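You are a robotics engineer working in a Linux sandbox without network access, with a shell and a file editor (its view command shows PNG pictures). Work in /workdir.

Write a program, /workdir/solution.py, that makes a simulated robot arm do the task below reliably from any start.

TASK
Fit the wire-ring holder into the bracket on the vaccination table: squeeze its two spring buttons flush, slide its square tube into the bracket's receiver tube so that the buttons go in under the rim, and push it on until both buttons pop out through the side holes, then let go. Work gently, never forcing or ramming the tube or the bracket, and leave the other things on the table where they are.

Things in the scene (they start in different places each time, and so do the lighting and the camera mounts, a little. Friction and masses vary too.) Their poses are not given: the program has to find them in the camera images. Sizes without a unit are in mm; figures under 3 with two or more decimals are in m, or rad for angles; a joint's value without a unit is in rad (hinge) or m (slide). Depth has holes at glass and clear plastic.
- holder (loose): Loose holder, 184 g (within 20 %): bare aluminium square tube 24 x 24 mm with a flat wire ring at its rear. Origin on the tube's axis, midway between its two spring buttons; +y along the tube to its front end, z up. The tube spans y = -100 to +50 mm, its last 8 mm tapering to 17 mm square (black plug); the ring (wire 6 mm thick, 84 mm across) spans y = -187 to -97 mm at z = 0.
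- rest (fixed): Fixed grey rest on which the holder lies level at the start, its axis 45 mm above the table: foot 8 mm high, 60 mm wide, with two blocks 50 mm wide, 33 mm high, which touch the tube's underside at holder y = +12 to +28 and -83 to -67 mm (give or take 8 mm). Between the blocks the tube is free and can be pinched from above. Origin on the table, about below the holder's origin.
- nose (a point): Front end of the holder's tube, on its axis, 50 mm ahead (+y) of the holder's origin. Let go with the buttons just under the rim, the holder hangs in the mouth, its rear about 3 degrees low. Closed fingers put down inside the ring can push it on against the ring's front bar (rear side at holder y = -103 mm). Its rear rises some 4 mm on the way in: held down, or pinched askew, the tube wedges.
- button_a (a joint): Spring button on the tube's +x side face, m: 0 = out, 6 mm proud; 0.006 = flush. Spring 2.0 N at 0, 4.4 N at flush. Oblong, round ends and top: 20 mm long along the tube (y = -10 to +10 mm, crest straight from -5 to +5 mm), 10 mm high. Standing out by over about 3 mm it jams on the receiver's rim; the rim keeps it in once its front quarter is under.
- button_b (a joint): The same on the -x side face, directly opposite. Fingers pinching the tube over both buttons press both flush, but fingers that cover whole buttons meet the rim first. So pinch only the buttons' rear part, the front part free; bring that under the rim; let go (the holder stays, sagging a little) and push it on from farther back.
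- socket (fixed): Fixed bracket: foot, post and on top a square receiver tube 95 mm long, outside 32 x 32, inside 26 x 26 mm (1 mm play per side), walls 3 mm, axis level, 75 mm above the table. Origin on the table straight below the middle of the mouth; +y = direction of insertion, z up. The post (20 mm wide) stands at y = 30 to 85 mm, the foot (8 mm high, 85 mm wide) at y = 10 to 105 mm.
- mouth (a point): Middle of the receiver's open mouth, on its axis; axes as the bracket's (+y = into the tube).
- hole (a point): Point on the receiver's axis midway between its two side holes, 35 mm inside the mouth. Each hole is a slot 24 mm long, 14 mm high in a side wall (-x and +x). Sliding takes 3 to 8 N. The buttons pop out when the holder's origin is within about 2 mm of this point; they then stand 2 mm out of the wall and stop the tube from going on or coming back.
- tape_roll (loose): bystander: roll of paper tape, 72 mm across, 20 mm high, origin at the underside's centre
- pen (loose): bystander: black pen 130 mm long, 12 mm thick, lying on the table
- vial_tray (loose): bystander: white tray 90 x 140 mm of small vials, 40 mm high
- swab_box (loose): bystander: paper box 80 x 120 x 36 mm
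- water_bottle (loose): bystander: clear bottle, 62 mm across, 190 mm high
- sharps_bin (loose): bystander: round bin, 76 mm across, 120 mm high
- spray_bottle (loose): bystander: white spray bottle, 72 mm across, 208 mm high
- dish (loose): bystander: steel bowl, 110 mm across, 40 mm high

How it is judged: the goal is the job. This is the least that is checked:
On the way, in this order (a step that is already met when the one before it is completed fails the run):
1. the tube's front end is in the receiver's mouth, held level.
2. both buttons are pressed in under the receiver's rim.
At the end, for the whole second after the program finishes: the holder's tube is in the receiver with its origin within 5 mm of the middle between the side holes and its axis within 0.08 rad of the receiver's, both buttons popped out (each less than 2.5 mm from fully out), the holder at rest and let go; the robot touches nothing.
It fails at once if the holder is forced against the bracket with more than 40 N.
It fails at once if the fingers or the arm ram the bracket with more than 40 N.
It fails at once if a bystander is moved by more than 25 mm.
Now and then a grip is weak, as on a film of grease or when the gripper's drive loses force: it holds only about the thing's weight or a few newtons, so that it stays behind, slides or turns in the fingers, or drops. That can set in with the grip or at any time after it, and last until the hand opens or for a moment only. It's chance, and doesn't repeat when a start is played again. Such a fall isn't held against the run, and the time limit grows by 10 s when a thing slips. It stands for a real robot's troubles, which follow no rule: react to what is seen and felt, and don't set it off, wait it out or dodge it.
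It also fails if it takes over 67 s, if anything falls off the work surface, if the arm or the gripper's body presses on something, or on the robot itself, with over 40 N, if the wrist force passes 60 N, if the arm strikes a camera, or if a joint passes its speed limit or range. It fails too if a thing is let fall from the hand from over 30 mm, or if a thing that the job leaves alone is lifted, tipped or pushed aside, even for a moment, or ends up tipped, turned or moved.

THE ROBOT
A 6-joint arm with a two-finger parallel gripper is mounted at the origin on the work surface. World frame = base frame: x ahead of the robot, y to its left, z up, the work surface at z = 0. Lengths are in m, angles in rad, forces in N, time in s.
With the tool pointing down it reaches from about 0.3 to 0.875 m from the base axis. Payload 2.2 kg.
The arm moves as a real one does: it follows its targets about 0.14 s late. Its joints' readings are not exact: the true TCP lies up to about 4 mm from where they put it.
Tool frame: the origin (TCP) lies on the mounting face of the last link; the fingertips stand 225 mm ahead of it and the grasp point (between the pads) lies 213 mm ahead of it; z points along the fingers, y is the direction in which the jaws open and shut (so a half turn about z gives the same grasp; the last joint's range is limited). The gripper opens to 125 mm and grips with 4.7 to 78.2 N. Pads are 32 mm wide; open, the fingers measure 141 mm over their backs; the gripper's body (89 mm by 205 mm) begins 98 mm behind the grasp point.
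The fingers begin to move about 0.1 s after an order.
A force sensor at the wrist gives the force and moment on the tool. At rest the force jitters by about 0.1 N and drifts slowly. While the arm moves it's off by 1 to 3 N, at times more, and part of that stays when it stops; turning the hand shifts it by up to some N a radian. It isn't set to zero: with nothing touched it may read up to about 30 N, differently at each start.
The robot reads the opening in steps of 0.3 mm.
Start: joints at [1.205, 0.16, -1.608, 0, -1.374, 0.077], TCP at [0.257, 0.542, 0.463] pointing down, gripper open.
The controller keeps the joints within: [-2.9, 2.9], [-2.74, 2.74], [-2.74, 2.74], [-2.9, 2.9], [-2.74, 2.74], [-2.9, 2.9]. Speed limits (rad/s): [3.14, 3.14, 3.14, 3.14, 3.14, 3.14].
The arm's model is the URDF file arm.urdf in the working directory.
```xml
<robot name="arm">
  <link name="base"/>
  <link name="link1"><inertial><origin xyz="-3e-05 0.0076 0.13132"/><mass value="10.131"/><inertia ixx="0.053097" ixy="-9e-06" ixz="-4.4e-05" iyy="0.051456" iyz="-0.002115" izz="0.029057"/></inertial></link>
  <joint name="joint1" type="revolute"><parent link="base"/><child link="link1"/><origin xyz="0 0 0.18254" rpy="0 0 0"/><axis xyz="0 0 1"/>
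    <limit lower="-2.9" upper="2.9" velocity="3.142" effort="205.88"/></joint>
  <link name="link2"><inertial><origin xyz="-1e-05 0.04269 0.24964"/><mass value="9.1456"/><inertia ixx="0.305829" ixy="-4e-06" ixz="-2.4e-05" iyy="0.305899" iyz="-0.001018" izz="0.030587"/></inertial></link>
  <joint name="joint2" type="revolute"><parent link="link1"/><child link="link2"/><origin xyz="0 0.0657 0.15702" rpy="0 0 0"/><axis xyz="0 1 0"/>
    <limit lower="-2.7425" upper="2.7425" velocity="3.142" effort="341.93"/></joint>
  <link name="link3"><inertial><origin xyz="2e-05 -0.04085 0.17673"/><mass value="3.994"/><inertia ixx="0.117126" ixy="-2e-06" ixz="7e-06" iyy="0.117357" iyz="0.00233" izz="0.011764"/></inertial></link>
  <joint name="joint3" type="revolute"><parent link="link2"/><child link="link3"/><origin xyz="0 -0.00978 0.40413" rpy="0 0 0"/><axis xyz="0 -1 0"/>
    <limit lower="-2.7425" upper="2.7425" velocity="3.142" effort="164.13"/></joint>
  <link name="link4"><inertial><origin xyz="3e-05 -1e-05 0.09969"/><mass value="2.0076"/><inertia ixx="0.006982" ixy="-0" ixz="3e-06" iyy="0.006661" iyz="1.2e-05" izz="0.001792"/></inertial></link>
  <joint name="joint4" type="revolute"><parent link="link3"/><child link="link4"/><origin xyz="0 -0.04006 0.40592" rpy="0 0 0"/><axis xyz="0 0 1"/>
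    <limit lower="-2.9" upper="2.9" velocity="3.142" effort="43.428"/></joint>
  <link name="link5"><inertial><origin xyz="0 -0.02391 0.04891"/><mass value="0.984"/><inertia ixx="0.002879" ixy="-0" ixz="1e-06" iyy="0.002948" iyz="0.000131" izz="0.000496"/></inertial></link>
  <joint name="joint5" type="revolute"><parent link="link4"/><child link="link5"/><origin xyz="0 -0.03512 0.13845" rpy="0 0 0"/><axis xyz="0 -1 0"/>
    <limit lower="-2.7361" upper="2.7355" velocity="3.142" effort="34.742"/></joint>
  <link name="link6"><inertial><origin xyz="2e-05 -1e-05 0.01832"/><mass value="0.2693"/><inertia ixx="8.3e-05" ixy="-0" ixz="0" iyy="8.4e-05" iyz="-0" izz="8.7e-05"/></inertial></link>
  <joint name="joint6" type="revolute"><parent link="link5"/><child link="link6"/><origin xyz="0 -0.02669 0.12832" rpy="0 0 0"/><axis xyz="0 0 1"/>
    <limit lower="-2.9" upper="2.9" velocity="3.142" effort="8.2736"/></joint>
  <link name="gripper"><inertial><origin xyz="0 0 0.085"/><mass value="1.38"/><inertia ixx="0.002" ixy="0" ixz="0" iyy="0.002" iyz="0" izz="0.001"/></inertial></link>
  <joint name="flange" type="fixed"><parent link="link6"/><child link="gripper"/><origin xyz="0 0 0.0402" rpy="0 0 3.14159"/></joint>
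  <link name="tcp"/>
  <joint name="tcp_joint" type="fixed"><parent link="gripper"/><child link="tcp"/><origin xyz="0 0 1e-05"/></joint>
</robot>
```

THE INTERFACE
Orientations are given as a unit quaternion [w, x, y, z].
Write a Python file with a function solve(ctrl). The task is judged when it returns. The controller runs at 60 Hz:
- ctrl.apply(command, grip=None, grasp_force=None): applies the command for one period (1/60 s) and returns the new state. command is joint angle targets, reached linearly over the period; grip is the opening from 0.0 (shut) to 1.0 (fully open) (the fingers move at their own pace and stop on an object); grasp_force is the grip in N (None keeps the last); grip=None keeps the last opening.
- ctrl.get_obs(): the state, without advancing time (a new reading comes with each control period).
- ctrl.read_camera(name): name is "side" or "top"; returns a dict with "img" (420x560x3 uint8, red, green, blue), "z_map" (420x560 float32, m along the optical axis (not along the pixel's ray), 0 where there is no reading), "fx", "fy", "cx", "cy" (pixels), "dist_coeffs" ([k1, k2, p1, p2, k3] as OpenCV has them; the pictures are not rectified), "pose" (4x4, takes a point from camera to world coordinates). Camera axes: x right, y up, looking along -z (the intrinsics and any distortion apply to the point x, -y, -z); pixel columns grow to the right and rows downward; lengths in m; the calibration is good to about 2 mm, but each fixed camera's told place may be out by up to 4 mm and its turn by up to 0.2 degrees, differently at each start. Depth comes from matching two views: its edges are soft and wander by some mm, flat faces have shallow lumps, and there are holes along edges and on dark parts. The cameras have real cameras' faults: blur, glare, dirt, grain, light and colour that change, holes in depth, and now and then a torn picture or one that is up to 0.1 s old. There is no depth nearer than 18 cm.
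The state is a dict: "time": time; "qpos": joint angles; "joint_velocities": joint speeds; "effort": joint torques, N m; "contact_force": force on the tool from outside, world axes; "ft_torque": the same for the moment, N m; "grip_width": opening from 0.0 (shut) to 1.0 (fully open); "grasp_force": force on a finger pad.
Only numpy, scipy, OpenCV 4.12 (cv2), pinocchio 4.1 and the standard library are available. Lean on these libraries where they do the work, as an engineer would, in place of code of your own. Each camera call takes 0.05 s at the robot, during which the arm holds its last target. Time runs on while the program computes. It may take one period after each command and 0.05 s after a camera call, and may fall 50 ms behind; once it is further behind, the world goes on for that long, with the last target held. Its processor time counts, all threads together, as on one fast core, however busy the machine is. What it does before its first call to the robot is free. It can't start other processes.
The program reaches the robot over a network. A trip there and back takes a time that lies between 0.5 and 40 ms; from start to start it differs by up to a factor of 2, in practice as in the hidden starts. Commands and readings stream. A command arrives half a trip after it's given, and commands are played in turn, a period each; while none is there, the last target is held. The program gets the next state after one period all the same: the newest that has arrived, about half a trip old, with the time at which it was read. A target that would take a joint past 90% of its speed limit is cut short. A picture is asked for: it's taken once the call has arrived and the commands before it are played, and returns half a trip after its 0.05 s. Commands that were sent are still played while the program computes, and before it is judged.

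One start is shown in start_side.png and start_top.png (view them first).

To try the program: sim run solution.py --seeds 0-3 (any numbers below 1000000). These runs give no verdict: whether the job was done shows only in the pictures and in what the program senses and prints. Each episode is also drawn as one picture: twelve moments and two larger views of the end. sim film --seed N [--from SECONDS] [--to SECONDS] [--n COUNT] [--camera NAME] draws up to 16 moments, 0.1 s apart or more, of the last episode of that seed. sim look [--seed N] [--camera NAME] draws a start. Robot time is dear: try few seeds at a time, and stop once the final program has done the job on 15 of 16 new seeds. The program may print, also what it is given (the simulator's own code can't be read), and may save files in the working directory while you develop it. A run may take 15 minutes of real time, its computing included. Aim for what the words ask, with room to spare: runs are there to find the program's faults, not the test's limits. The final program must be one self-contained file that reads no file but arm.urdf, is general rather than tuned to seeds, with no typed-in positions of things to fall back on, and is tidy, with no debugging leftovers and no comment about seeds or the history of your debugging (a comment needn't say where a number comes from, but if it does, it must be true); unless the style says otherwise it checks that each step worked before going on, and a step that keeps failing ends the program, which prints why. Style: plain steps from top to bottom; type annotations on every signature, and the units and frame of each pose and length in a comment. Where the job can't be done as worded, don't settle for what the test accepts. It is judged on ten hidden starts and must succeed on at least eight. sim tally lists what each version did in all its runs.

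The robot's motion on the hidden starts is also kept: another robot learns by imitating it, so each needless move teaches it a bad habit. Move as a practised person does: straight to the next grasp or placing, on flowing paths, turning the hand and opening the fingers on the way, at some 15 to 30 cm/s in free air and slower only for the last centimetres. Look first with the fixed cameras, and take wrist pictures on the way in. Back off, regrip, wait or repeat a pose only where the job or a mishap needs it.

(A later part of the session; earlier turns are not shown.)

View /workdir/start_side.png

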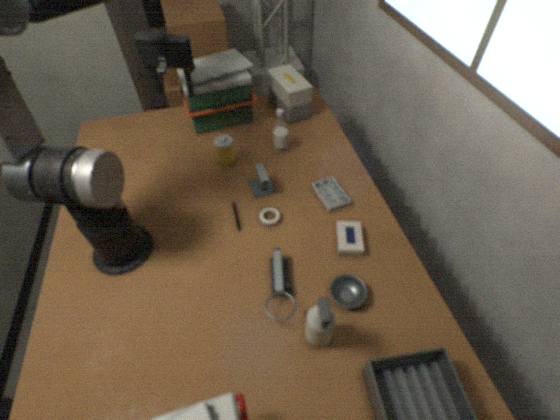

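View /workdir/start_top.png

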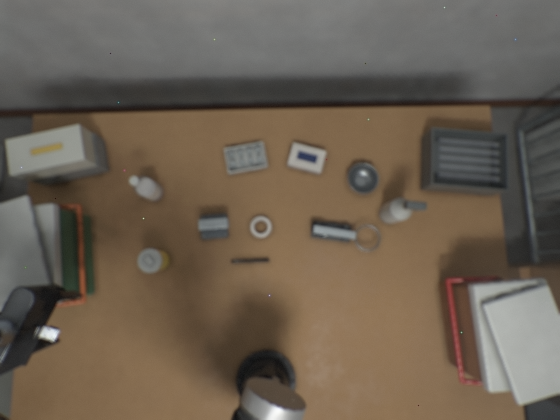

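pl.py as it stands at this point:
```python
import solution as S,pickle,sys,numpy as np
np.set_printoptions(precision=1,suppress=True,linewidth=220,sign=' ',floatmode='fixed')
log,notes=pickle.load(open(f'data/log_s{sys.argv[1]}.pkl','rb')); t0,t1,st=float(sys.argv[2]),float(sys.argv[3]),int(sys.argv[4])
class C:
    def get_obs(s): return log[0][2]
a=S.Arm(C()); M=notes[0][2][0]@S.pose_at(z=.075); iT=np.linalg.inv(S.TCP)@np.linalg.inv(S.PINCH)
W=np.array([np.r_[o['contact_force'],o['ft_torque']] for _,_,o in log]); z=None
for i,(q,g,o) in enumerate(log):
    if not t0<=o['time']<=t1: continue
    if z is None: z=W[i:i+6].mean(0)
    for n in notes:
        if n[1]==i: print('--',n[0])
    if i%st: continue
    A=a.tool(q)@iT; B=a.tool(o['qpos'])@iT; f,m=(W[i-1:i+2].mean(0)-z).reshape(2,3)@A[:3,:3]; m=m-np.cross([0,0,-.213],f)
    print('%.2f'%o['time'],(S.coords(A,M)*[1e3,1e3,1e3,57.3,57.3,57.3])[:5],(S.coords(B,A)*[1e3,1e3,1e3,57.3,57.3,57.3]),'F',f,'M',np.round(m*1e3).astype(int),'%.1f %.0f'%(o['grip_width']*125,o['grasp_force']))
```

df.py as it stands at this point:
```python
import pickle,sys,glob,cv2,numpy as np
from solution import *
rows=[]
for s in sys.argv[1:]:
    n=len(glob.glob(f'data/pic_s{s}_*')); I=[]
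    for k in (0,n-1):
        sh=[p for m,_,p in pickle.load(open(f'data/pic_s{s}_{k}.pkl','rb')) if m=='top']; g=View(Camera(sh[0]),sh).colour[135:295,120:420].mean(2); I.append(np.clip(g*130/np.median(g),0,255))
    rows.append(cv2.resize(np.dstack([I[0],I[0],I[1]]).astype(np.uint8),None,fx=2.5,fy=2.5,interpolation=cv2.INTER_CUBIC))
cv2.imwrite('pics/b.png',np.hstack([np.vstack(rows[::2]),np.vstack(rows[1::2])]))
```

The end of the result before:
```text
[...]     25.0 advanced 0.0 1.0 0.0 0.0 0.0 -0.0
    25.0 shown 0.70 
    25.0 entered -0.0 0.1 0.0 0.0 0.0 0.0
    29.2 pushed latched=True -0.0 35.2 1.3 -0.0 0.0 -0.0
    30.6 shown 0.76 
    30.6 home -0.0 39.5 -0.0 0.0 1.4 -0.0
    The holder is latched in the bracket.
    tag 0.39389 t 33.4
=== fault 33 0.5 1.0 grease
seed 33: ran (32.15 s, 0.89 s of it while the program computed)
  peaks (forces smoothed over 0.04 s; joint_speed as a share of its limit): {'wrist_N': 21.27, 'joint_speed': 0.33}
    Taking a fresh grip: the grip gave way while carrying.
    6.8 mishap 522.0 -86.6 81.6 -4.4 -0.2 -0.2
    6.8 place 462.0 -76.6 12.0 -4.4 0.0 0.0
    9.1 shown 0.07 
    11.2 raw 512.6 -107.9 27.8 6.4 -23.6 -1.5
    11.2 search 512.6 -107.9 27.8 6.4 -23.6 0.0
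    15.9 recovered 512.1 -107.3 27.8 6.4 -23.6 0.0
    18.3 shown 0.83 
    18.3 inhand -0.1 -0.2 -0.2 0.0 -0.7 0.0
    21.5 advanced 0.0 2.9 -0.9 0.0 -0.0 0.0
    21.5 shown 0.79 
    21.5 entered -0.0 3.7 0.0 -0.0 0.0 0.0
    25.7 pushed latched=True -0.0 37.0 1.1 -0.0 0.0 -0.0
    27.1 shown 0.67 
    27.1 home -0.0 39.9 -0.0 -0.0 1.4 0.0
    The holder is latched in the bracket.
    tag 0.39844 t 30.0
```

```bash
cd /workdir; python3 pl.py 31 12.8 15.8 5 | cut -c1-32,68-; echo; python3 pl.py 33 6.3 9.3 5 | cut -c1-32,68-; python3 df.py 30 31 32 33; sim film --seed 33 --from 6 --to 18 --n 16
```

View /workdir/pics/b.png

```text
12.87 [ 64.1 -60.4 -63.0   0.0  0] F [-0.1 -0.0  0.3] M [ 5  0 -3] 23.9 60
12.95 [ 64.1 -60.4 -62.8   0.0  0] F [-0.5  0.1  1.4] M [20 37 -9] 23.9 60
13.03 [ 64.1 -60.4 -62.0   0.0  0] F [-0.5 -0.1  0.4] M [ 20  -3 -55] 23.9 23
-- mishap
-- place
13.12 [ 64.2 -60.3 -62.3  -0.0  0] F [-0.1 -0.0 -0.8] M [  1 -10 -42] 23.9 20
13.20 [ 64.2 -60.4 -62.3  -0.0  0] F [-0.2  0.0 -0.9] M [-11 -28 -39] 23.9 20
13.28 [ 64.2 -60.6 -62.3  -0.0  0] F [-0.1 -0.1 -0.8] M [  2  -7 -36] 23.9 20
13.37 [ 64.1 -60.4 -62.3  -0.0  0] F [-0.0 -0.0 -0.8] M [ -9   3 -37] 23.9 20
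13.45 [ 64.1 -60.4 -62.3   0.0  0] F [-0.1 -0.0 -0.8] M [ -9  -3 -43] 23.9 20
13.53 [ 64.1 -60.4 -62.5   0.0  0] F [-0.0 -0.0 -0.8] M [  1   6 -38] 23.9 20
13.62 [ 64.1 -60.4 -63.0   0.0  0] F [-0.0  0.0 -0.8] M [-15  -4 -39] 23.9 20
13.70 [ 64.1 -60.4 -63.0   0.0  0] F [-0.0 -0.0 -0.8] M [ -9  -3 -49] 23.9 20
13.78 [ 64.1 -60.4 -63.0   0.0  0] F [ 0.2 -0.2 -1.0] M [ 24 -35 -22] 24.2 4
13.87 [ 64.1 -60.4 -63.0   0.0  0] F [ 0.5 -0.2 -1.5] M [ 2  9  4] 39.0 0
-- shown 0.73
-- sight 0.50
-- recovered
14.30 [ 64.1 -60.4 -63.0   0.0  0] F [ 0.5 -0.1 -1.9] M [-19 -61   3] 53.9 0
14.38 [ 64.1 -60.4 -63.0   0.0  0] F [ 0.6 -0.1 -1.9] M [-35 -59   7] 53.9 0
14.47 [ 64.1 -60.4 -63.0   0.0  0] F [ 0.5 -0.0 -1.8] M [-47 -66   1] 53.9 0
14.55 [ 64.1 -60.4 -63.0   0.0  0] F [ 0.5 -0.1 -1.9] M [-37 -67   8] 42.8 0
14.63 [ 64.1 -60.4 -63.0   0.0  0] F [ 0.8  0.1 -2.5] M [-72  -6   3] 23.9 61
14.72 [ 64.1 -60.4 -63.0   0.0  0] F [ 0.7  0.1 -2.0] M [-36 -25   3] 23.9 60
14.80 [ 64.1 -60.4 -62.8   0.0  0] F [ 0.7  0.2 -1.8] M [-49 -34   0] 23.9 60
14.88 [ 64.1 -60.4 -62.0   0.0  0] F [ 0.8  0.1 -1.8] M [-20 -19  10] 23.9 60
14.97 [ 64.1 -60.4 -59.7   0.0  0] F [ 0.9  0.1 -2.0] M [-27 -55   9] 23.9 60
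15.05 [ 64.1 -60.4 -55.7   0.0  1] F [ 1.0  0.1 -3.8] M [-58  36   8] 23.9 60
15.13 [ 64.1 -60.4 -50.2   0.0  0   0.3] F [ 0.7 -0.5 -4.4] M [ 68 -18  10] 23.9 60
15.22 [ 64.1 -60.4 -43.8   0.0  0   0.2] F [ 0.4  0.1 -4.3] M [ -73 -102    8] 23.9 60
15.30 [ 64.1 -60.4 -37.2   0.0  0   0.2] F [ 0.5 -0.1 -3.3] M [-16 -49  14] 23.9 60
15.38 [ 64.1 -60.4 -30.6   0.0  0   0.1] F [ 0.4 -0.3 -3.8] M [  21 -119    1] 23.9 60
15.47 [ 64.0 -60.4 -28.1  -0.0  0] F [ 1.0 -0.4 -3.7] M [ 23  36   2] 23.9 20
-- mishap
-- place
15.55 [ 63.9 -60.4 -36.6  -0.0  1] F [-0.3 -0.3 -1.6] M [-24 -91  -2] 23.9 18
15.63 [ 64.0 -60.5 -36.6  -0.0  3] F [ 1.8 -0.3 -2.0] M [-64  23  23] 23.9 18
15.72 [ 64.0 -60.5 -34.1  -0.0  1] F [-0.1 -0.6 -2.8] M [  42 -116   12] 9.3 0
15.80 [ 64.0 -60.5 -33.9  -0.0  0] F [ 1.0 -0.5 -1.8] M [47 -8  1] 1.5 0

6.30 [  33.5 -272.6    5.7    8. -0.1  -0.4] F [-0.1 -0.0  0.4] M [-72  16  -3] 24.2 5
6.38 [  29.9 -256.6    5.3    7. -0.1  -0.5] F [-0.9 -0.6 -0.3] M [ 143 -163   -4] 24.2 5
6.47 [  26.3 -240.5    4.8    6. -0.0  -0.3] F [-0.7  0.7 -0.5] M [-69 -74   5] 24.2 5
6.55 [  22.8 -224.4    4.3    5. -0.0  -0.2] F [-0.4  0.3 -1.5] M [-341 -136   26] 24.2 5
6.63 [  19.3 -208.3    3.7    4. -0.2  -0.1] F [ 0.0 -6.6 -4.0] M [-371  -27   14] 25.4 5
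6.72 [  17.5 -198.5    3.6    4. -0.2  -0.2] F [ 1.7 -2.6 -3.0] M [-466   -1    9] 26.7 4
6.80 [  24.9 -226.6    6.6    5. -0.2] F [ 1.6 -2.4 -3.4] M [-686 -192   95] 26.3 5
-- mishap
-- place
6.88 [  24.6 -226.6    6.6    5. -0.4] F [ 2.5  6.1 -1.5] M [-585 -191  286] 23.9 58
6.97 [  22.5 -226.7    6.6    5. -0.1] F [ 0.3 -2.2 -2.3] M [209 218 -16] 23.9 58
7.05 [  16.7 -226.8    6.6    5. -0.0] F [-0.5  0.6 -2.0] M [ 72  31  32] 23.9 58
7.13 [   7.9 -226.9    6.6    5. -0.2] F [ 2.6  0.3 -1.9] M [  4 -66 274] 23.9 58
7.22 [  -2.1 -227.0    6.6    5. -0.5] F [ 7.5 -0.9 -2.8] M [-160 -427  835] 23.9 59
7.30 [  -6.8 -227.3    6.9    5. -1.1] F [12.5 -4.3 -4.2] M [-265 -943 1401] 24.2 61
7.38 [  15.3 -228.4    9.1    6. -0.6] F [12.8 -8.0 -4.9] M [ -436 -1718  1680] 24.5 63
7.47 [  15.3 -228.4    8.4    6. -0.6] F [ 7.3  0.4 -2.3] M [ -42 -672  994] 24.2 59
7.55 [  15.3 -228.4    6.8    6. -0.3] F [ 3.8  4.1 -0.8] M [  48 -267  629] 24.2 58
7.63 [  15.3 -228.4    5.1    6. -0.2] F [ 3.0  3.2 -0.1] M [ 102 -293  583] 24.2 58
7.72 [  15.3 -228.4    3.5    6. -0.2] F [ 2.9  3.8  0.5] M [ -33 -320  585] 24.2 58
7.80 [  15.3 -228.4    1.8    6. -0.2] F [ 2.8  4.2  0.6] M [-138 -306  554] 24.2 58
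7.88 [  15.3 -228.4    0.1    6. -0.2] F [ 2.9  4.0  0.7] M [ -65 -275  549] 24.2 58
7.97 [  15.3 -228.4   -1.5    6. -0.2] F [ 2.4  4.1  1.0] M [ -49 -337  519] 23.9 58
8.05 [  15.3 -228.4   -3.2    6. -0.2] F [ 2.9  5.5  3.3] M [ -35 -302  581] 24.2 58
8.13 [  15.3 -228.4   -4.9    6. -0.2] F [ 2.6  8.0  7.9] M [ 111 -137  583] 23.9 58
8.22 [  15.3 -228.4   -6.5    6. -0.2] F [  2.3  10.3  11.2] M [298  -9 672] 23.9 58
8.30 [  15.3 -228.4   -8.2    6. -0.3] F [  2.3  12.4  13.8] M [352  -7 892] 23.9 59
8.38 [  15.2 -228.4   -2.6    6. -0.3] F [  2.4  14.0  16.5] M [  319    43  1070] 23.9 60
8.47 [  15.2 -228.4   -2.6    6. -0.4] F [  3.3  13.8  14.5] M [ 301  -51 1214] 23.9 60
8.55 [  15.2 -228.4   -2.6    6. -0.4] F [  3.4  10.9   8.7] M [  98 -348 1185] 23.9 60
8.63 [  15.2 -228.4   -2.6    6. -0.4] F [ 4.0  9.2  7.3] M [ 121 -359 1168] 23.9 60
8.72 [  15.2 -228.4   -2.6    6. -0.4] F [ 4.2  9.0  7.2] M [ 109 -376 1165] 23.9 60
8.80 [  15.2 -228.4   -2.6    6. -0.4] F [ 4.3  9.0  7.2] M [ 106 -371 1167] 23.9 60
8.88 [  15.2 -228.4   -2.6    6. -0.4] F [ 4.3  8.9  7.2] M [ 118 -382 1169] 23.9 60
8.97 [  15.2 -228.4   -2.6    6. -0.4] F [ 4.3  9.0  7.1] M [ 109 -372 1170] 23.9 60
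9.05 [  15.2 -228.4   -2.6    6. -0.0] F [ 0.3 -0.1  0.7] M [  75  151   24] 29.8 0
picture: /workdir/pics/part_0_33.png
```

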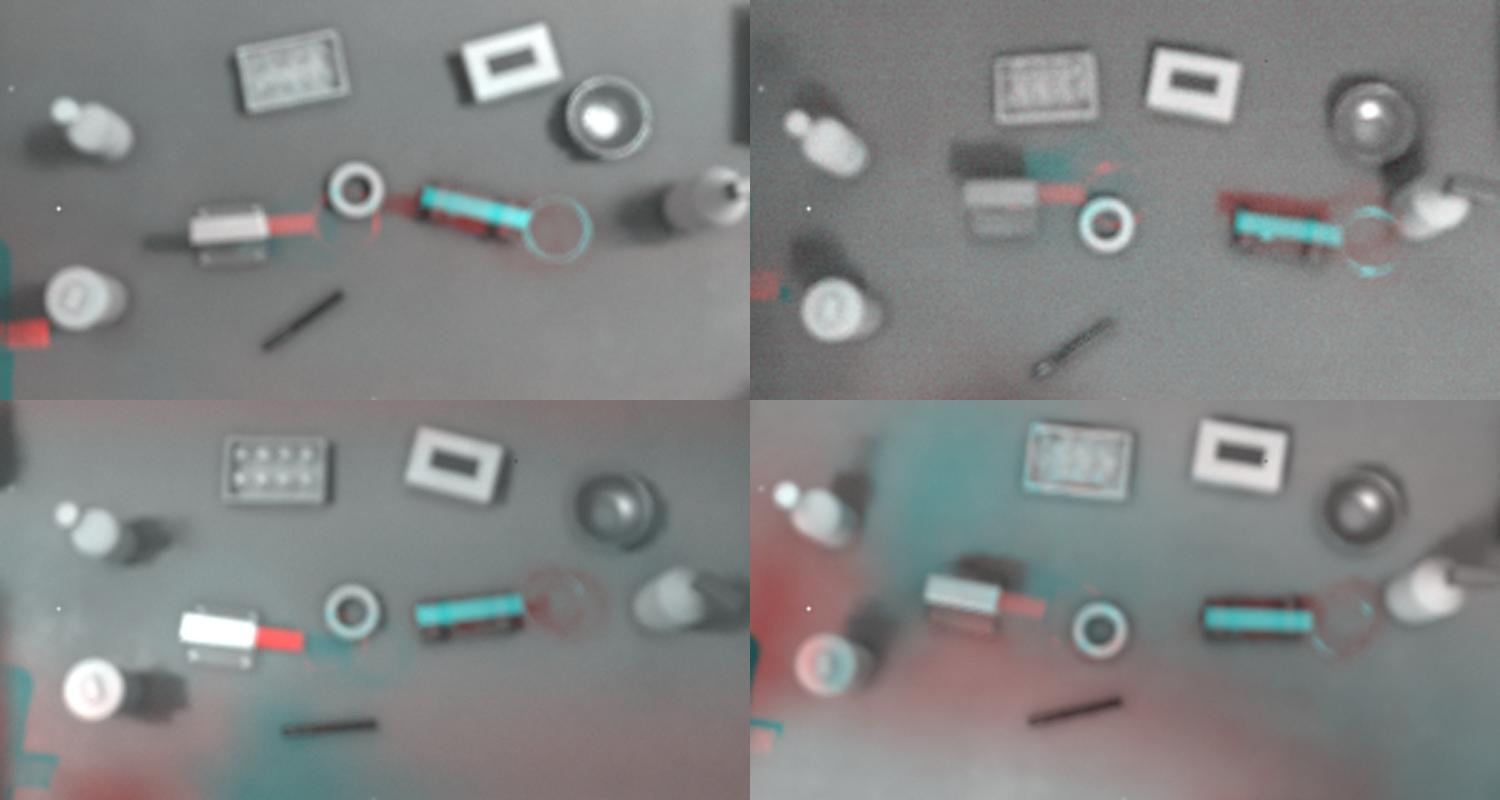

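View /workdir/pics/part_0_33.png

```bash
cd /workdir; sed -n '/^# -* the arm/,$p' solution.py
```

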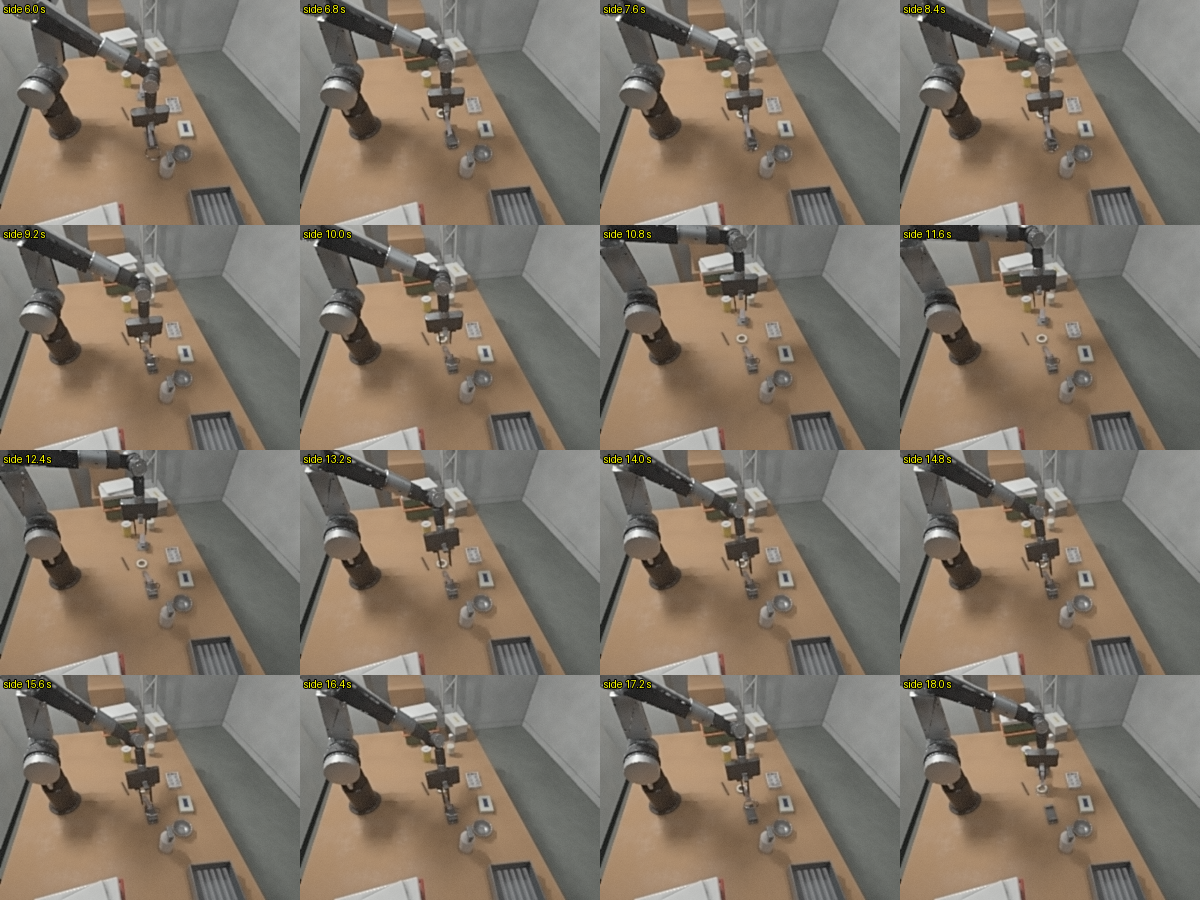

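```text
# ---------------------------------------------------------------- the arm

class Arm:
    """Moves the hand frame and feels what acts on it."""

    def __init__(self, ctrl: Any) -> None:
        self.model = pin.buildModelFromUrdf("arm.urdf")
        self.data = self.model.createData()
        self.frame = self.model.getFrameId("tcp")
        self.ctrl = ctrl
        self.state = ctrl.get_obs()
        self.joints = np.array(self.state["qpos"])  # the last targets
        self.goal = self.hand  # the last commanded hand pose (m, world frame)
        self.opening = FULL_OPENING  # commanded (m)
        self.readings = [np.r_[self.state["contact_force"], self.state["ft_torque"]]]
        self.zero = self.readings[0]

    def tool(self, joints: Array) -> Array:
        """Pose of the tool frame (m, world frame)."""
        pin.framesForwardKinematics(self.model, self.data, joints)
        return self.data.oMf[self.frame].homogeneous

    @property
    def hand(self) -> Array:
        """Pose of the hand by the joints' readings (m, world frame)."""
        return self.tool(np.asarray(self.state["qpos"])) @ np.linalg.inv(TCP)

    @property
    def gap(self) -> float:
        """Measured opening of the fingers (m)."""
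        return self.state["grip_width"] * FULL_OPENING

    @property
    def held(self) -> Array:
        """Commanded pose of a rightly pinched holder (m, world frame)."""
        return self.goal @ np.linalg.inv(PINCH)

    def has_tube(self) -> bool:
        """Whether something as thick as the tube keeps the closing fingers apart."""
        return self.opening == 0 and self.gap > TUBE_WIDTH - 2.5 * MM

    def squeezes(self) -> bool:
        """Whether the fingers press firmly on the tube, with its buttons flush."""
        return self.state["grasp_force"] > 0.4 * GRIP_FORCE and abs(self.gap - TUBE_WIDTH) < 2.5 * MM

    def send(self, hand: Array) -> None:
        """Command a hand pose (m, world frame) near the last one, for one period."""
        joints = self.joints
        for _ in range(2):
            error = pin.log6(np.linalg.solve(self.tool(joints), hand @ TCP)).vector
            joints = joints + np.linalg.solve(pin.computeFrameJacobian(self.model, self.data, joints, self.frame), error)
        if (np.any(abs(joints) > self.model.upperPositionLimit - 0.03)
                or np.any(abs(joints - self.joints) > 0.8 * self.model.velocityLimit * PERIOD)):
            raise Failure("the hand's path leaves the arm's range")
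        self.joints, self.goal = joints, hand
        self.state = self.ctrl.apply(joints, self.opening / FULL_OPENING, GRIP_FORCE)
        self.readings = self.readings[-4:] + [np.r_[self.state["contact_force"], self.state["ft_torque"]]]

    def hold(self, seconds: float, until: Callable[[], bool] = bool) -> None:
        """Keep the last target for a while, or until the condition is met."""
        for _ in range(round(seconds / PERIOD)):
            self.send(self.goal)
            if until():
                return

    def settle(self) -> None:
        """Let the arm catch up with its target."""
        self.hold(0.5, until=lambda: np.linalg.norm((self.hand - self.goal)[:3, 3]) < 0.7 * MM)

    def tare(self) -> None:
        """Take what the wrist sensor now reads as no load."""
        self.hold(5 * PERIOD)
        self.zero = np.mean(self.readings, axis=0)

    def load(self, ahead: float = 0.0) -> tuple[Array, Array]:
        """Force (N) and moment (N m) in hand axes, about a point `ahead` (m) of the grasp point."""
        force, moment = (np.mean(self.readings[-3:], axis=0) - self.zero).reshape(2, 3) @ self.goal[:3, :3]
        return force, moment - np.cross([0, ahead, -SENSOR_Z], force)

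    def glide(self, end: Array, via: Sequence[Array] = (), speed: float = 0.25, ramp: float = 0.6,
              stop: Callable[[], bool] = bool) -> bool:
        """Move the hand to a pose on a smooth curve that bends towards the `via` points (m, world frame).

        Reaches `speed` (m/s) in `ramp` (s). Returns False if `stop` cut the move short.
        """
        start = self.goal
        points = np.array([start[:3, 3], *via, end[:3, 3]])
        degree = min(3, len(points) - 1)
        knots = np.r_[[0] * degree, np.linspace(0, 1, len(points) - degree + 1), [1] * degree]
        curve = BSpline(knots, points, degree)(np.linspace(0, 1, 400))
        run = np.r_[0, np.cumsum(np.linalg.norm(np.diff(curve, axis=0), axis=1))]
        turn = pin.log3(start[:3, :3].T @ end[:3, :3])
        ticks = int(max(run[-1] / speed, np.linalg.norm(turn) / 0.7) / PERIOD) + 1
        pace = np.convolve(np.ones(ticks), np.hanning(round(ramp / PERIOD) + 2)[1:-1])
        for share in np.cumsum(pace) / pace.sum():
            turned = (1 - np.cos(np.pi * np.clip((share - 0.08) / 0.82, 0, 1))) / 2
            hand = np.eye(4)
            hand[:3, :3] = start[:3, :3] @ pin.exp3(turned * turn)
            hand[:3, 3] = [np.interp(share * run[-1], run, column) for column in curve.T]
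            self.send(hand)
            if stop():
                return False
        return True

    def lower(self, end: Array, early_limit: float = 4.0) -> None:
        """Go slowly down to a pose (m, world frame), or until something bears the hand.

        Above the last 15 mm it gives way only to more than `early_limit` (N).
        """
        def borne() -> bool:
            return self.load()[0][Z] > (early_limit if coords(self.hand, end)[Z] > 0.015 else 4.0)

        if not self.glide(end, speed=0.02, ramp=0.15, stop=borne):
            self.glide(self.goal @ pose_at(z=coords(self.hand, self.goal)[Z]), ramp=0.03)
        self.settle()

    def snagged(self) -> bool:
        """Whether the hand has met something in what should be free air."""
        return bool(np.linalg.norm(self.load()[0]) > 12.0)

    def halt(self) -> None:
        """Bring the target, which runs ahead of the arm, back to where the hand is."""
        self.glide(self.hand, speed=0.4, ramp=0.03)

    def ease(self) -> None:
        """Draw the target back to where a push has been stopped, so that the load fades."""
        back = coords(self.hand, self.goal)[Y] + 0.15 * MM * min(0.0, self.load()[0][Y])
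        self.glide(self.goal @ pose_at(y=back), ramp=0.08)

    def let_go(self) -> None:
        """Open the fingers, and wait until they are off the tube."""
        self.opening = CLEAR_OPENING
        self.hold(1.0, until=lambda: self.gap > TUBE_WIDTH + 0.012)
        if self.gap <= TUBE_WIDTH + 0.012:
            raise Failure("the fingers do not open")


# ---------------------------------------------------------------- steps

def survey(eyes: Eyes) -> Array:
    """Find the bracket, and the holder on its rest; returns the holder's pose (m, world frame)."""
    top, side = eyes.look()
    bracket = Body(BRACKET, spot_bracket(top), (X, Y, YAW))
    x, y, _, yaw, _, _ = coords(spot_holder(top))
    holder = Body(HOLDER, pose_at(x, y, REST_Z, yaw), (X, Y, YAW))
    rest = Body(REST, holder.pose, (Y,))
    found = []
    for view in (top, side):
        match([view], [bracket])
        match([view], [rest, holder])
        found.append((bracket.pose, holder.pose))
    # Make the side camera agree with the top one, and blend what the two have seen.
    offset = np.mean([(a - b)[:3, 3] for a, b in zip(*found)], axis=0)  # m, world frame
    side.camera.place += offset
    eyes.bracket, holder.pose = (a @ pose_at(*0.4 * coords(pose_at(*offset) @ b, a)) for a, b in zip(*found))
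    eyes.clutter = top.points()[(abs(top.height) > 5 * MM) & (abs(cv2.blur(np.nan_to_num(top.height), (3, 3))) > 6.5 * MM)]
    note('survey', eyes.bracket, holder.pose, *[np.linalg.solve(a,b) for a,b in zip(*found)])
    return holder.pose


def reach(arm: Arm, eyes: Eyes, holder: Array, feel: float = 0.0) -> Array:
    """Put the open fingers round the tube, going by feel for the last `feel` (m).

    There the cameras see the hand beside the holder, which cancels their errors and the arm's.
    Returns the holder's corrected pose (m, world frame).
    """
    grasp = holder @ PINCH
    arm.opening = CLEAR_OPENING
    above = [[*grasp[:2, 3], TRAVEL_Z], placed(grasp, [0, 0, 0.10])]
    arm.glide(grasp @ pose_at(z=feel), above, speed=0.30, ramp=0.8)
    arm.settle()
    if feel:
        arm.tare()
        arm.lower(grasp)
        if coords(arm.goal, grasp)[Z] > 5 * MM:
            raise Failure("there is no room for the fingers beside the holder")
    views = eyes.look()
    arm.hold(PERIOD)
    housing = Body(HOUSING, arm.hand, (X, Y, Z))
    explained = match(views, [housing])
    note('hand %.2f' % explained, np.linalg.solve(arm.hand, housing.pose))
    offset = (arm.hand - housing.pose)[:3, 3] * [1, 1, 0]
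    if explained < 0.2 or np.linalg.norm(offset) > 0.015:
        raise Failure("the cameras do not see the hand where the arm puts it")
    eyes.shift(offset)
    return pose_at(*offset) @ holder


def pinch(arm: Arm, holder: Array) -> None:
    """Squeeze the tube over the rear part of its buttons."""
    arm.glide(holder @ PINCH, speed=0.06, ramp=0.15)
    arm.opening = 0.0
    arm.tare()
    arm.hold(0.7, until=arm.squeezes)
    arm.hold(0.05)
    if not arm.squeezes():
        raise Mishap("the fingers do not squeeze the tube")


def carry(arm: Arm, eyes: Eyes) -> None:
    """Bring the holder, level, to just before the mouth, and check that it sits right in the hand."""
    ready = eyes.mouth @ pose_at(y=READY_Y) @ PINCH
    x, y, z = coords(arm.goal, ready)[:3]  # m, frame of the ready hand
    lead_in = min(0.06, np.hypot(x, y) / 3)
    if y > 2 * MM:  # the nose may lie under the receiver: rise only halfway until it is out
        halfway = max(z, -0.035)
        lift = [[x, y, halfway]] * 2 + [[x, -0.005, halfway]] * 2 + [[x, -0.005, 0.004]]
    else:
        lift = [[x, y, z / 2], [x, y, 0.004], [x, min(y + 0.015, 0), 0.008]]
    if not arm.glide(ready, placed(ready, lift + [[0, -lead_in, 0]]), speed=0.20 if y < -0.04 else 0.08,
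                     stop=lambda: arm.snagged() or not arm.squeezes()):
        why = "the holder has caught on something" if arm.snagged() else "the grip gave way while carrying"
        arm.halt()
        raise Mishap(why)
    arm.settle()
    views = eyes.look()
    tipped = [arm.goal @ pose_at(pitch=tip) @ np.linalg.inv(PINCH) for tip in np.arange(-0.03, 0.2, 0.01)]
    seen = sight_holder(views, tipped, (X, Y, PITCH))
    if seen is None:
        raise Mishap("the holder is no longer level in the fingers")
    slid, tip = coords(seen, arm.held)[[Y, PITCH]]
    note('inhand', np.linalg.solve(arm.held, seen))
    if abs(slid) > 4.5 * MM or not -0.06 < tip < 0.035:
        raise Mishap("the holder has shifted in the fingers")
    # The jaws centre the holder, so what is seen of it off to one side is the cameras' error here.
    sightings = [Body(HOLDER, seen, (X,)) for _ in views]
    for view, sighting in zip(views, sightings):
        match([view], [sighting])
    note('lateral', *[np.linalg.solve(arm.held, b.pose) for b in sightings])
    eyes.shift(-arm.held[:3, X] * np.mean([coords(body.pose, arm.held)[X] for body in sightings]))


def advance(arm: Arm, mouth: Array) -> float:
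    """Slide the pinched holder in until it is stopped, giving way to side loads.

    Returns how far the holder's origin has come if it has not slipped (m, mouth frame y).
    """
    arm.tare()
    speed = 0.0
    off_axis = coords(arm.held, mouth) * [1, 0, 1, 0, 0, 0]  # m, mouth frame; steered out on the way
    for _ in range(round(7.0 / PERIOD)):
        depth = coords(arm.held, mouth)[Y]
        pivot = min(NOSE_Y, (SHOULDER_Y - depth) / 2)  # middle of the part inside (m, holder frame y)
        force, moment = arm.load(pivot - PINCH[Y, 3])
        strain = np.linalg.norm([*force, moment[X] / 0.05, moment[Z] / 0.05])  # N
        at_rim = depth > -PAD_EDGE_Y - 2 * MM
        # Once the nose is in, the receiver bears the holder and a weaker grip will do.
        gripped = arm.has_tube() if depth > NOSE_IN_Y else arm.squeezes()
        if (-force[Y] > (4.0 if at_rim else 9.0) or strain > 20.0
                or depth > -PAD_EDGE_Y + 7 * MM or not gripped):
            break
        pace = np.interp(depth, [-0.041, -0.034, -0.010, -0.001], [0.020, 0.045, 0.045, 0.012])  # m/s
        speed = min(speed + 0.15 * PERIOD, pace * np.clip((15 - strain) / 11, 0, 1))
        step = PERIOD * np.array([1.0 * MM * beyond(force[X], 0.7), speed, 0.25 * MM * beyond(force[Z], 1.0),
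                                  0.1 * beyond(moment[Z], 0.04), 0.08 * beyond(moment[X], 0.18), 0])
        step, off_axis = step - 0.1 * off_axis, 0.9 * off_axis
        arm.send(arm.held @ pose_at(y=pivot) @ pose_at(*step) @ pose_at(y=-pivot) @ PINCH)
    arm.ease()
    note('advanced', np.linalg.solve(mouth, arm.held))
    return float(coords(arm.held, mouth)[Y])


def enter(arm: Arm, eyes: Eyes) -> Array:
    """Bring the buttons in under the rim; returns the holder's pose (m, world frame)."""
    depth = advance(arm, eyes.mouth)
    for x, z in 3.5 * MM * np.array([[0, 1], [0, -1], [1, 0], [-1, 0]]):
        if depth > NOSE_IN_Y or not arm.squeezes():
            break
        print("The nose has met the rim: aiming beside that spot.")
        arm.glide(eyes.mouth @ pose_at(y=READY_Y) @ PINCH, speed=0.04, ramp=0.2)
        arm.settle()
        depth = advance(arm, eyes.mouth @ pose_at(x=x, z=z))
    if depth < HANGING_Y or not arm.has_tube():
        raise Mishap("the tube did not go into the mouth")
    # The tube has led the hand onto the receiver's true axis.
    x, yaw = coords(arm.held, eyes.mouth)[[X, YAW]]
    eyes.bracket = eyes.bracket @ pose_at(x=x, yaw=yaw)
    seen = sight_holder(eyes.look(), [eyes.mouth @ pose_at(y=y) for y in np.arange(HANGING_Y, 0.01, MM)], (Y,))
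    if seen is not None: note('entered', np.linalg.solve(eyes.mouth, seen))
    if seen is None or coords(seen, eyes.mouth)[Y] < UNDER_RIM_Y:
        raise Mishap("the buttons are not under the rim")
    return seen


def move_into_ring(arm: Arm, holder: Array) -> None:
    """Let go, hop back over the ring's front bar and come down behind it with closed fingers."""
    def close_once_above_tube() -> bool:
        if coords(arm.hand, holder)[Z] > 0.026:
            arm.opening = 0.0
        return False

    arm.let_go()
    via = placed(holder, [[0, -0.04, 0.038], [0, -0.10, 0.038], [0, RING_Y, 0.040], [0, RING_Y, -0.002]])
    arm.glide(holder @ pose_at(y=PUSH_Y - 0.006, z=-0.004), via, speed=0.18, ramp=0.45, stop=close_once_above_tube)
    arm.hold(0.15)


def push(arm: Arm, mouth: Array) -> float:
    """Push on the ring's front bar, rising with it, until the holder stops.

    Returns how far the holder's origin has come (m, mouth frame y).
    """
    arm.tare()
    speed, latched = 0.0, False
    for _ in range(round(6.0 / PERIOD)):
        depth = coords(arm.hand, mouth)[Y] - PUSH_Y
        force, _ = arm.load()
        # As the buttons spring into the holes they pull the holder away from the fingers.
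        latched = latched or (depth > HOLE_Y - 0.014 and -force[Y] < 1.0)
        if -force[Y] > (3.0 if latched else 15.0) or np.linalg.norm(force) > 22.0 or depth > HOLE_Y + 0.01:
            break
        pace = np.interp(depth, [0.020, 0.030], [0.030, 0.014])  # m/s
        speed = min(speed + 0.15 * PERIOD, pace * np.clip((20 - np.linalg.norm(force)) / 14, 0, 1))
        rise = 0.12 * speed + 0.25 * MM * beyond(force[Z], 1.5)
        arm.send(arm.goal @ pose_at(*PERIOD * np.array([1.0 * MM * beyond(force[X], 1.0), speed, rise])))
    arm.ease()
    note('pushed latched=%s' % latched, np.linalg.solve(mouth, arm.goal @ pose_at(y=-PUSH_Y)))
    return float(coords(arm.goal, mouth)[Y] - PUSH_Y)


def push_home(arm: Arm, eyes: Eyes) -> None:
    """Push until the buttons stop the tube at the holes, lift the hand away, and check by eye."""
    depth = push(arm, eyes.mouth)
    if UNDER_RIM_Y < depth < HOLE_Y - 5 * MM:
        print("The tube has wedged: easing off and pushing again.")
        arm.glide(arm.goal @ pose_at(y=-0.006), speed=0.04, ramp=0.2)
        arm.settle()
        depth = push(arm, eyes.mouth)
    arm.glide(arm.goal @ pose_at(y=-0.015, z=0.07), [placed(arm.goal, [0, -0.02, 0])], speed=0.15, ramp=0.5)
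    arm.settle()
    if depth <= UNDER_RIM_Y:
        raise Mishap("the buttons have come out from under the rim")
    seen = sight_hanging(eyes)
    if seen is None:
        raise Mishap("the holder is not in the receiver")
    note('home', np.linalg.solve(eyes.mouth, seen))
    if abs(depth - HOLE_Y) > 6 * MM or abs(coords(seen, eyes.mouth)[Y] - HOLE_Y) > 8 * MM:
        raise Failure(f"the holder stopped {depth / MM:.0f} mm in, not at the holes")


# ---------------------------------------------------------------- after a mishap

def resting_place(arm: Arm, eyes: Eyes, origin: Array) -> Array:
    """Where to lay the holder down (m, world frame): where it lay if that is near, else on bare table."""
    if np.linalg.norm(coords(arm.held, origin)[:3]) < 0.05 and not in_receiver(origin, eyes.mouth):
        return origin
    x, y, _, yaw, _, _ = coords(arm.held)
    below = pose_at(x, y, TUBE_WIDTH / 2, yaw)
    # Discs that cover the holder and the open fingers: y in the holder frame, and radius (m).
    discs = np.array([[0.035, 0.025], [-0.02, 0.05], [-0.07, 0.025], [RING_Y, 0.055]])
    centres = placed(below, np.outer(discs[:, 0], [0, 1, 0]))[:, :2]
    shifts = np.mgrid[-20:21, -20:21].reshape(2, -1).T * 0.01
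    room, _ = KDTree(eyes.clutter[:, :2]).query(centres + shifts[:, None], distance_upper_bound=0.06)
    before_mouth = (below[:2, 3] + shifts - eyes.mouth[:2, 3]) @ eyes.mouth[:2, Y] < READY_Y + MM
    shifts = shifts[np.all(room > discs[:, 1], axis=1) & before_mouth]
    if not len(shifts):
        raise Failure("there is no free place to lay the holder down")
    return pose_at(*min(shifts, key=np.linalg.norm)) @ below


def lay_down(arm: Arm, eyes: Eyes, place: Array) -> None:
    """Lower the pinched holder onto a place (m, world frame); stops if it drops on the way."""
    grasp = place @ PINCH
    above = pose_at(z=min(0.025, arm.goal[Z, 3] - grasp[Z, 3])) @ grasp
    out_of_mouth = placed(arm.goal, [0, min(0, READY_Y - coords(arm.held, eyes.mouth)[Y]), 0])
    via = [out_of_mouth] * 3 + [[*grasp[:2, 3], arm.goal[Z, 3]]] * 2
    if not arm.glide(above, via, speed=0.12, ramp=0.4, stop=lambda: arm.snagged() or not arm.has_tube()):
        arm.halt()
    if arm.has_tube():  # a holder that has tipped in the fingers takes some force to turn level again
        arm.lower(pose_at(z=grasp[Z, 3] - arm.goal[Z, 3]) @ arm.goal, early_limit=14.0)


def search(arm: Arm, eyes: Eyes) -> Array:
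    """Swing the arm out of the top camera's way and find the holder (m, world frame)."""
    x, y, _, yaw, _, _ = coords(arm.goal)
    aside = pose_at(*placed(pose_at(yaw=0.4), [x, y, TRAVEL_Z]), yaw)
    arm.glide(aside, [placed(arm.goal, [0, 0, 0.08]), [x, y, TRAVEL_Z]], speed=0.30)
    arm.hold(0.15)
    holder = locate_holder(eyes.look())
    note('search', holder)
    return hanging(eyes.mouth, coords(holder, eyes.mouth)[Y]) if in_receiver(holder, eyes.mouth) else holder


def recover(arm: Arm, eyes: Eyes, origin: Array) -> Array:
    """Get the open fingers round the tube again; returns the holder's pose (m, world frame).

    `origin` is the pose in which the holder was last pinched.
    """
    holder = None
    if arm.has_tube() and in_receiver(arm.held, eyes.mouth) and sight_hanging(eyes) is not None:
        arm.let_go()
        holder = sight_hanging(eyes)
    elif arm.has_tube():
        place = resting_place(arm, eyes, origin)
        note('place', place)
        lay_down(arm, eyes, place)
        if arm.has_tube():
            arm.let_go()
            guesses = [place @ pose_at(y=y) for y in np.arange(-0.02, 0.02, MM)]
            holder = sight_holder(eyes.look(), guesses, (Y,))
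    if holder is None:
        holder = reach(arm, eyes, search(arm, eyes), feel=0.025)
    note('recovered', holder)
    return holder


# ---------------------------------------------------------------- the job

def fit_holder(arm: Arm, eyes: Eyes) -> None:
    """Do the steps in turn, taking a fresh grip after a mishap."""
    holder = reach(arm, eyes, survey(eyes))  # m, world frame
    for grips_left in reversed(range(4)):
        try:
            pinch(arm, holder)
            if in_receiver(holder, eyes.mouth):
                arm.glide(eyes.mouth @ pose_at(y=coords(holder, eyes.mouth)[Y]) @ PINCH, speed=0.03, ramp=0.4)
                arm.settle()
            else:
                carry(arm, eyes)
            move_into_ring(arm, enter(arm, eyes))
            push_home(arm, eyes)
            return
        except Mishap as mishap:
            if not grips_left:
                raise Failure(f"after four grips, {mishap}") from mishap
            print(f"Taking a fresh grip: {mishap}.")
            note('mishap', arm.held)
            holder = recover(arm, eyes, holder)


def solve(ctrl: Any) -> None:
    """Fit the holder into the bracket, and say how it went."""
    cv2.setNumThreads(1)
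    try:
        fit_holder(Arm(ctrl), Eyes(ctrl))
        print("The holder is latched in the bracket.")
    except Failure as failure:
        print(f"Stopped: {failure}.")
```

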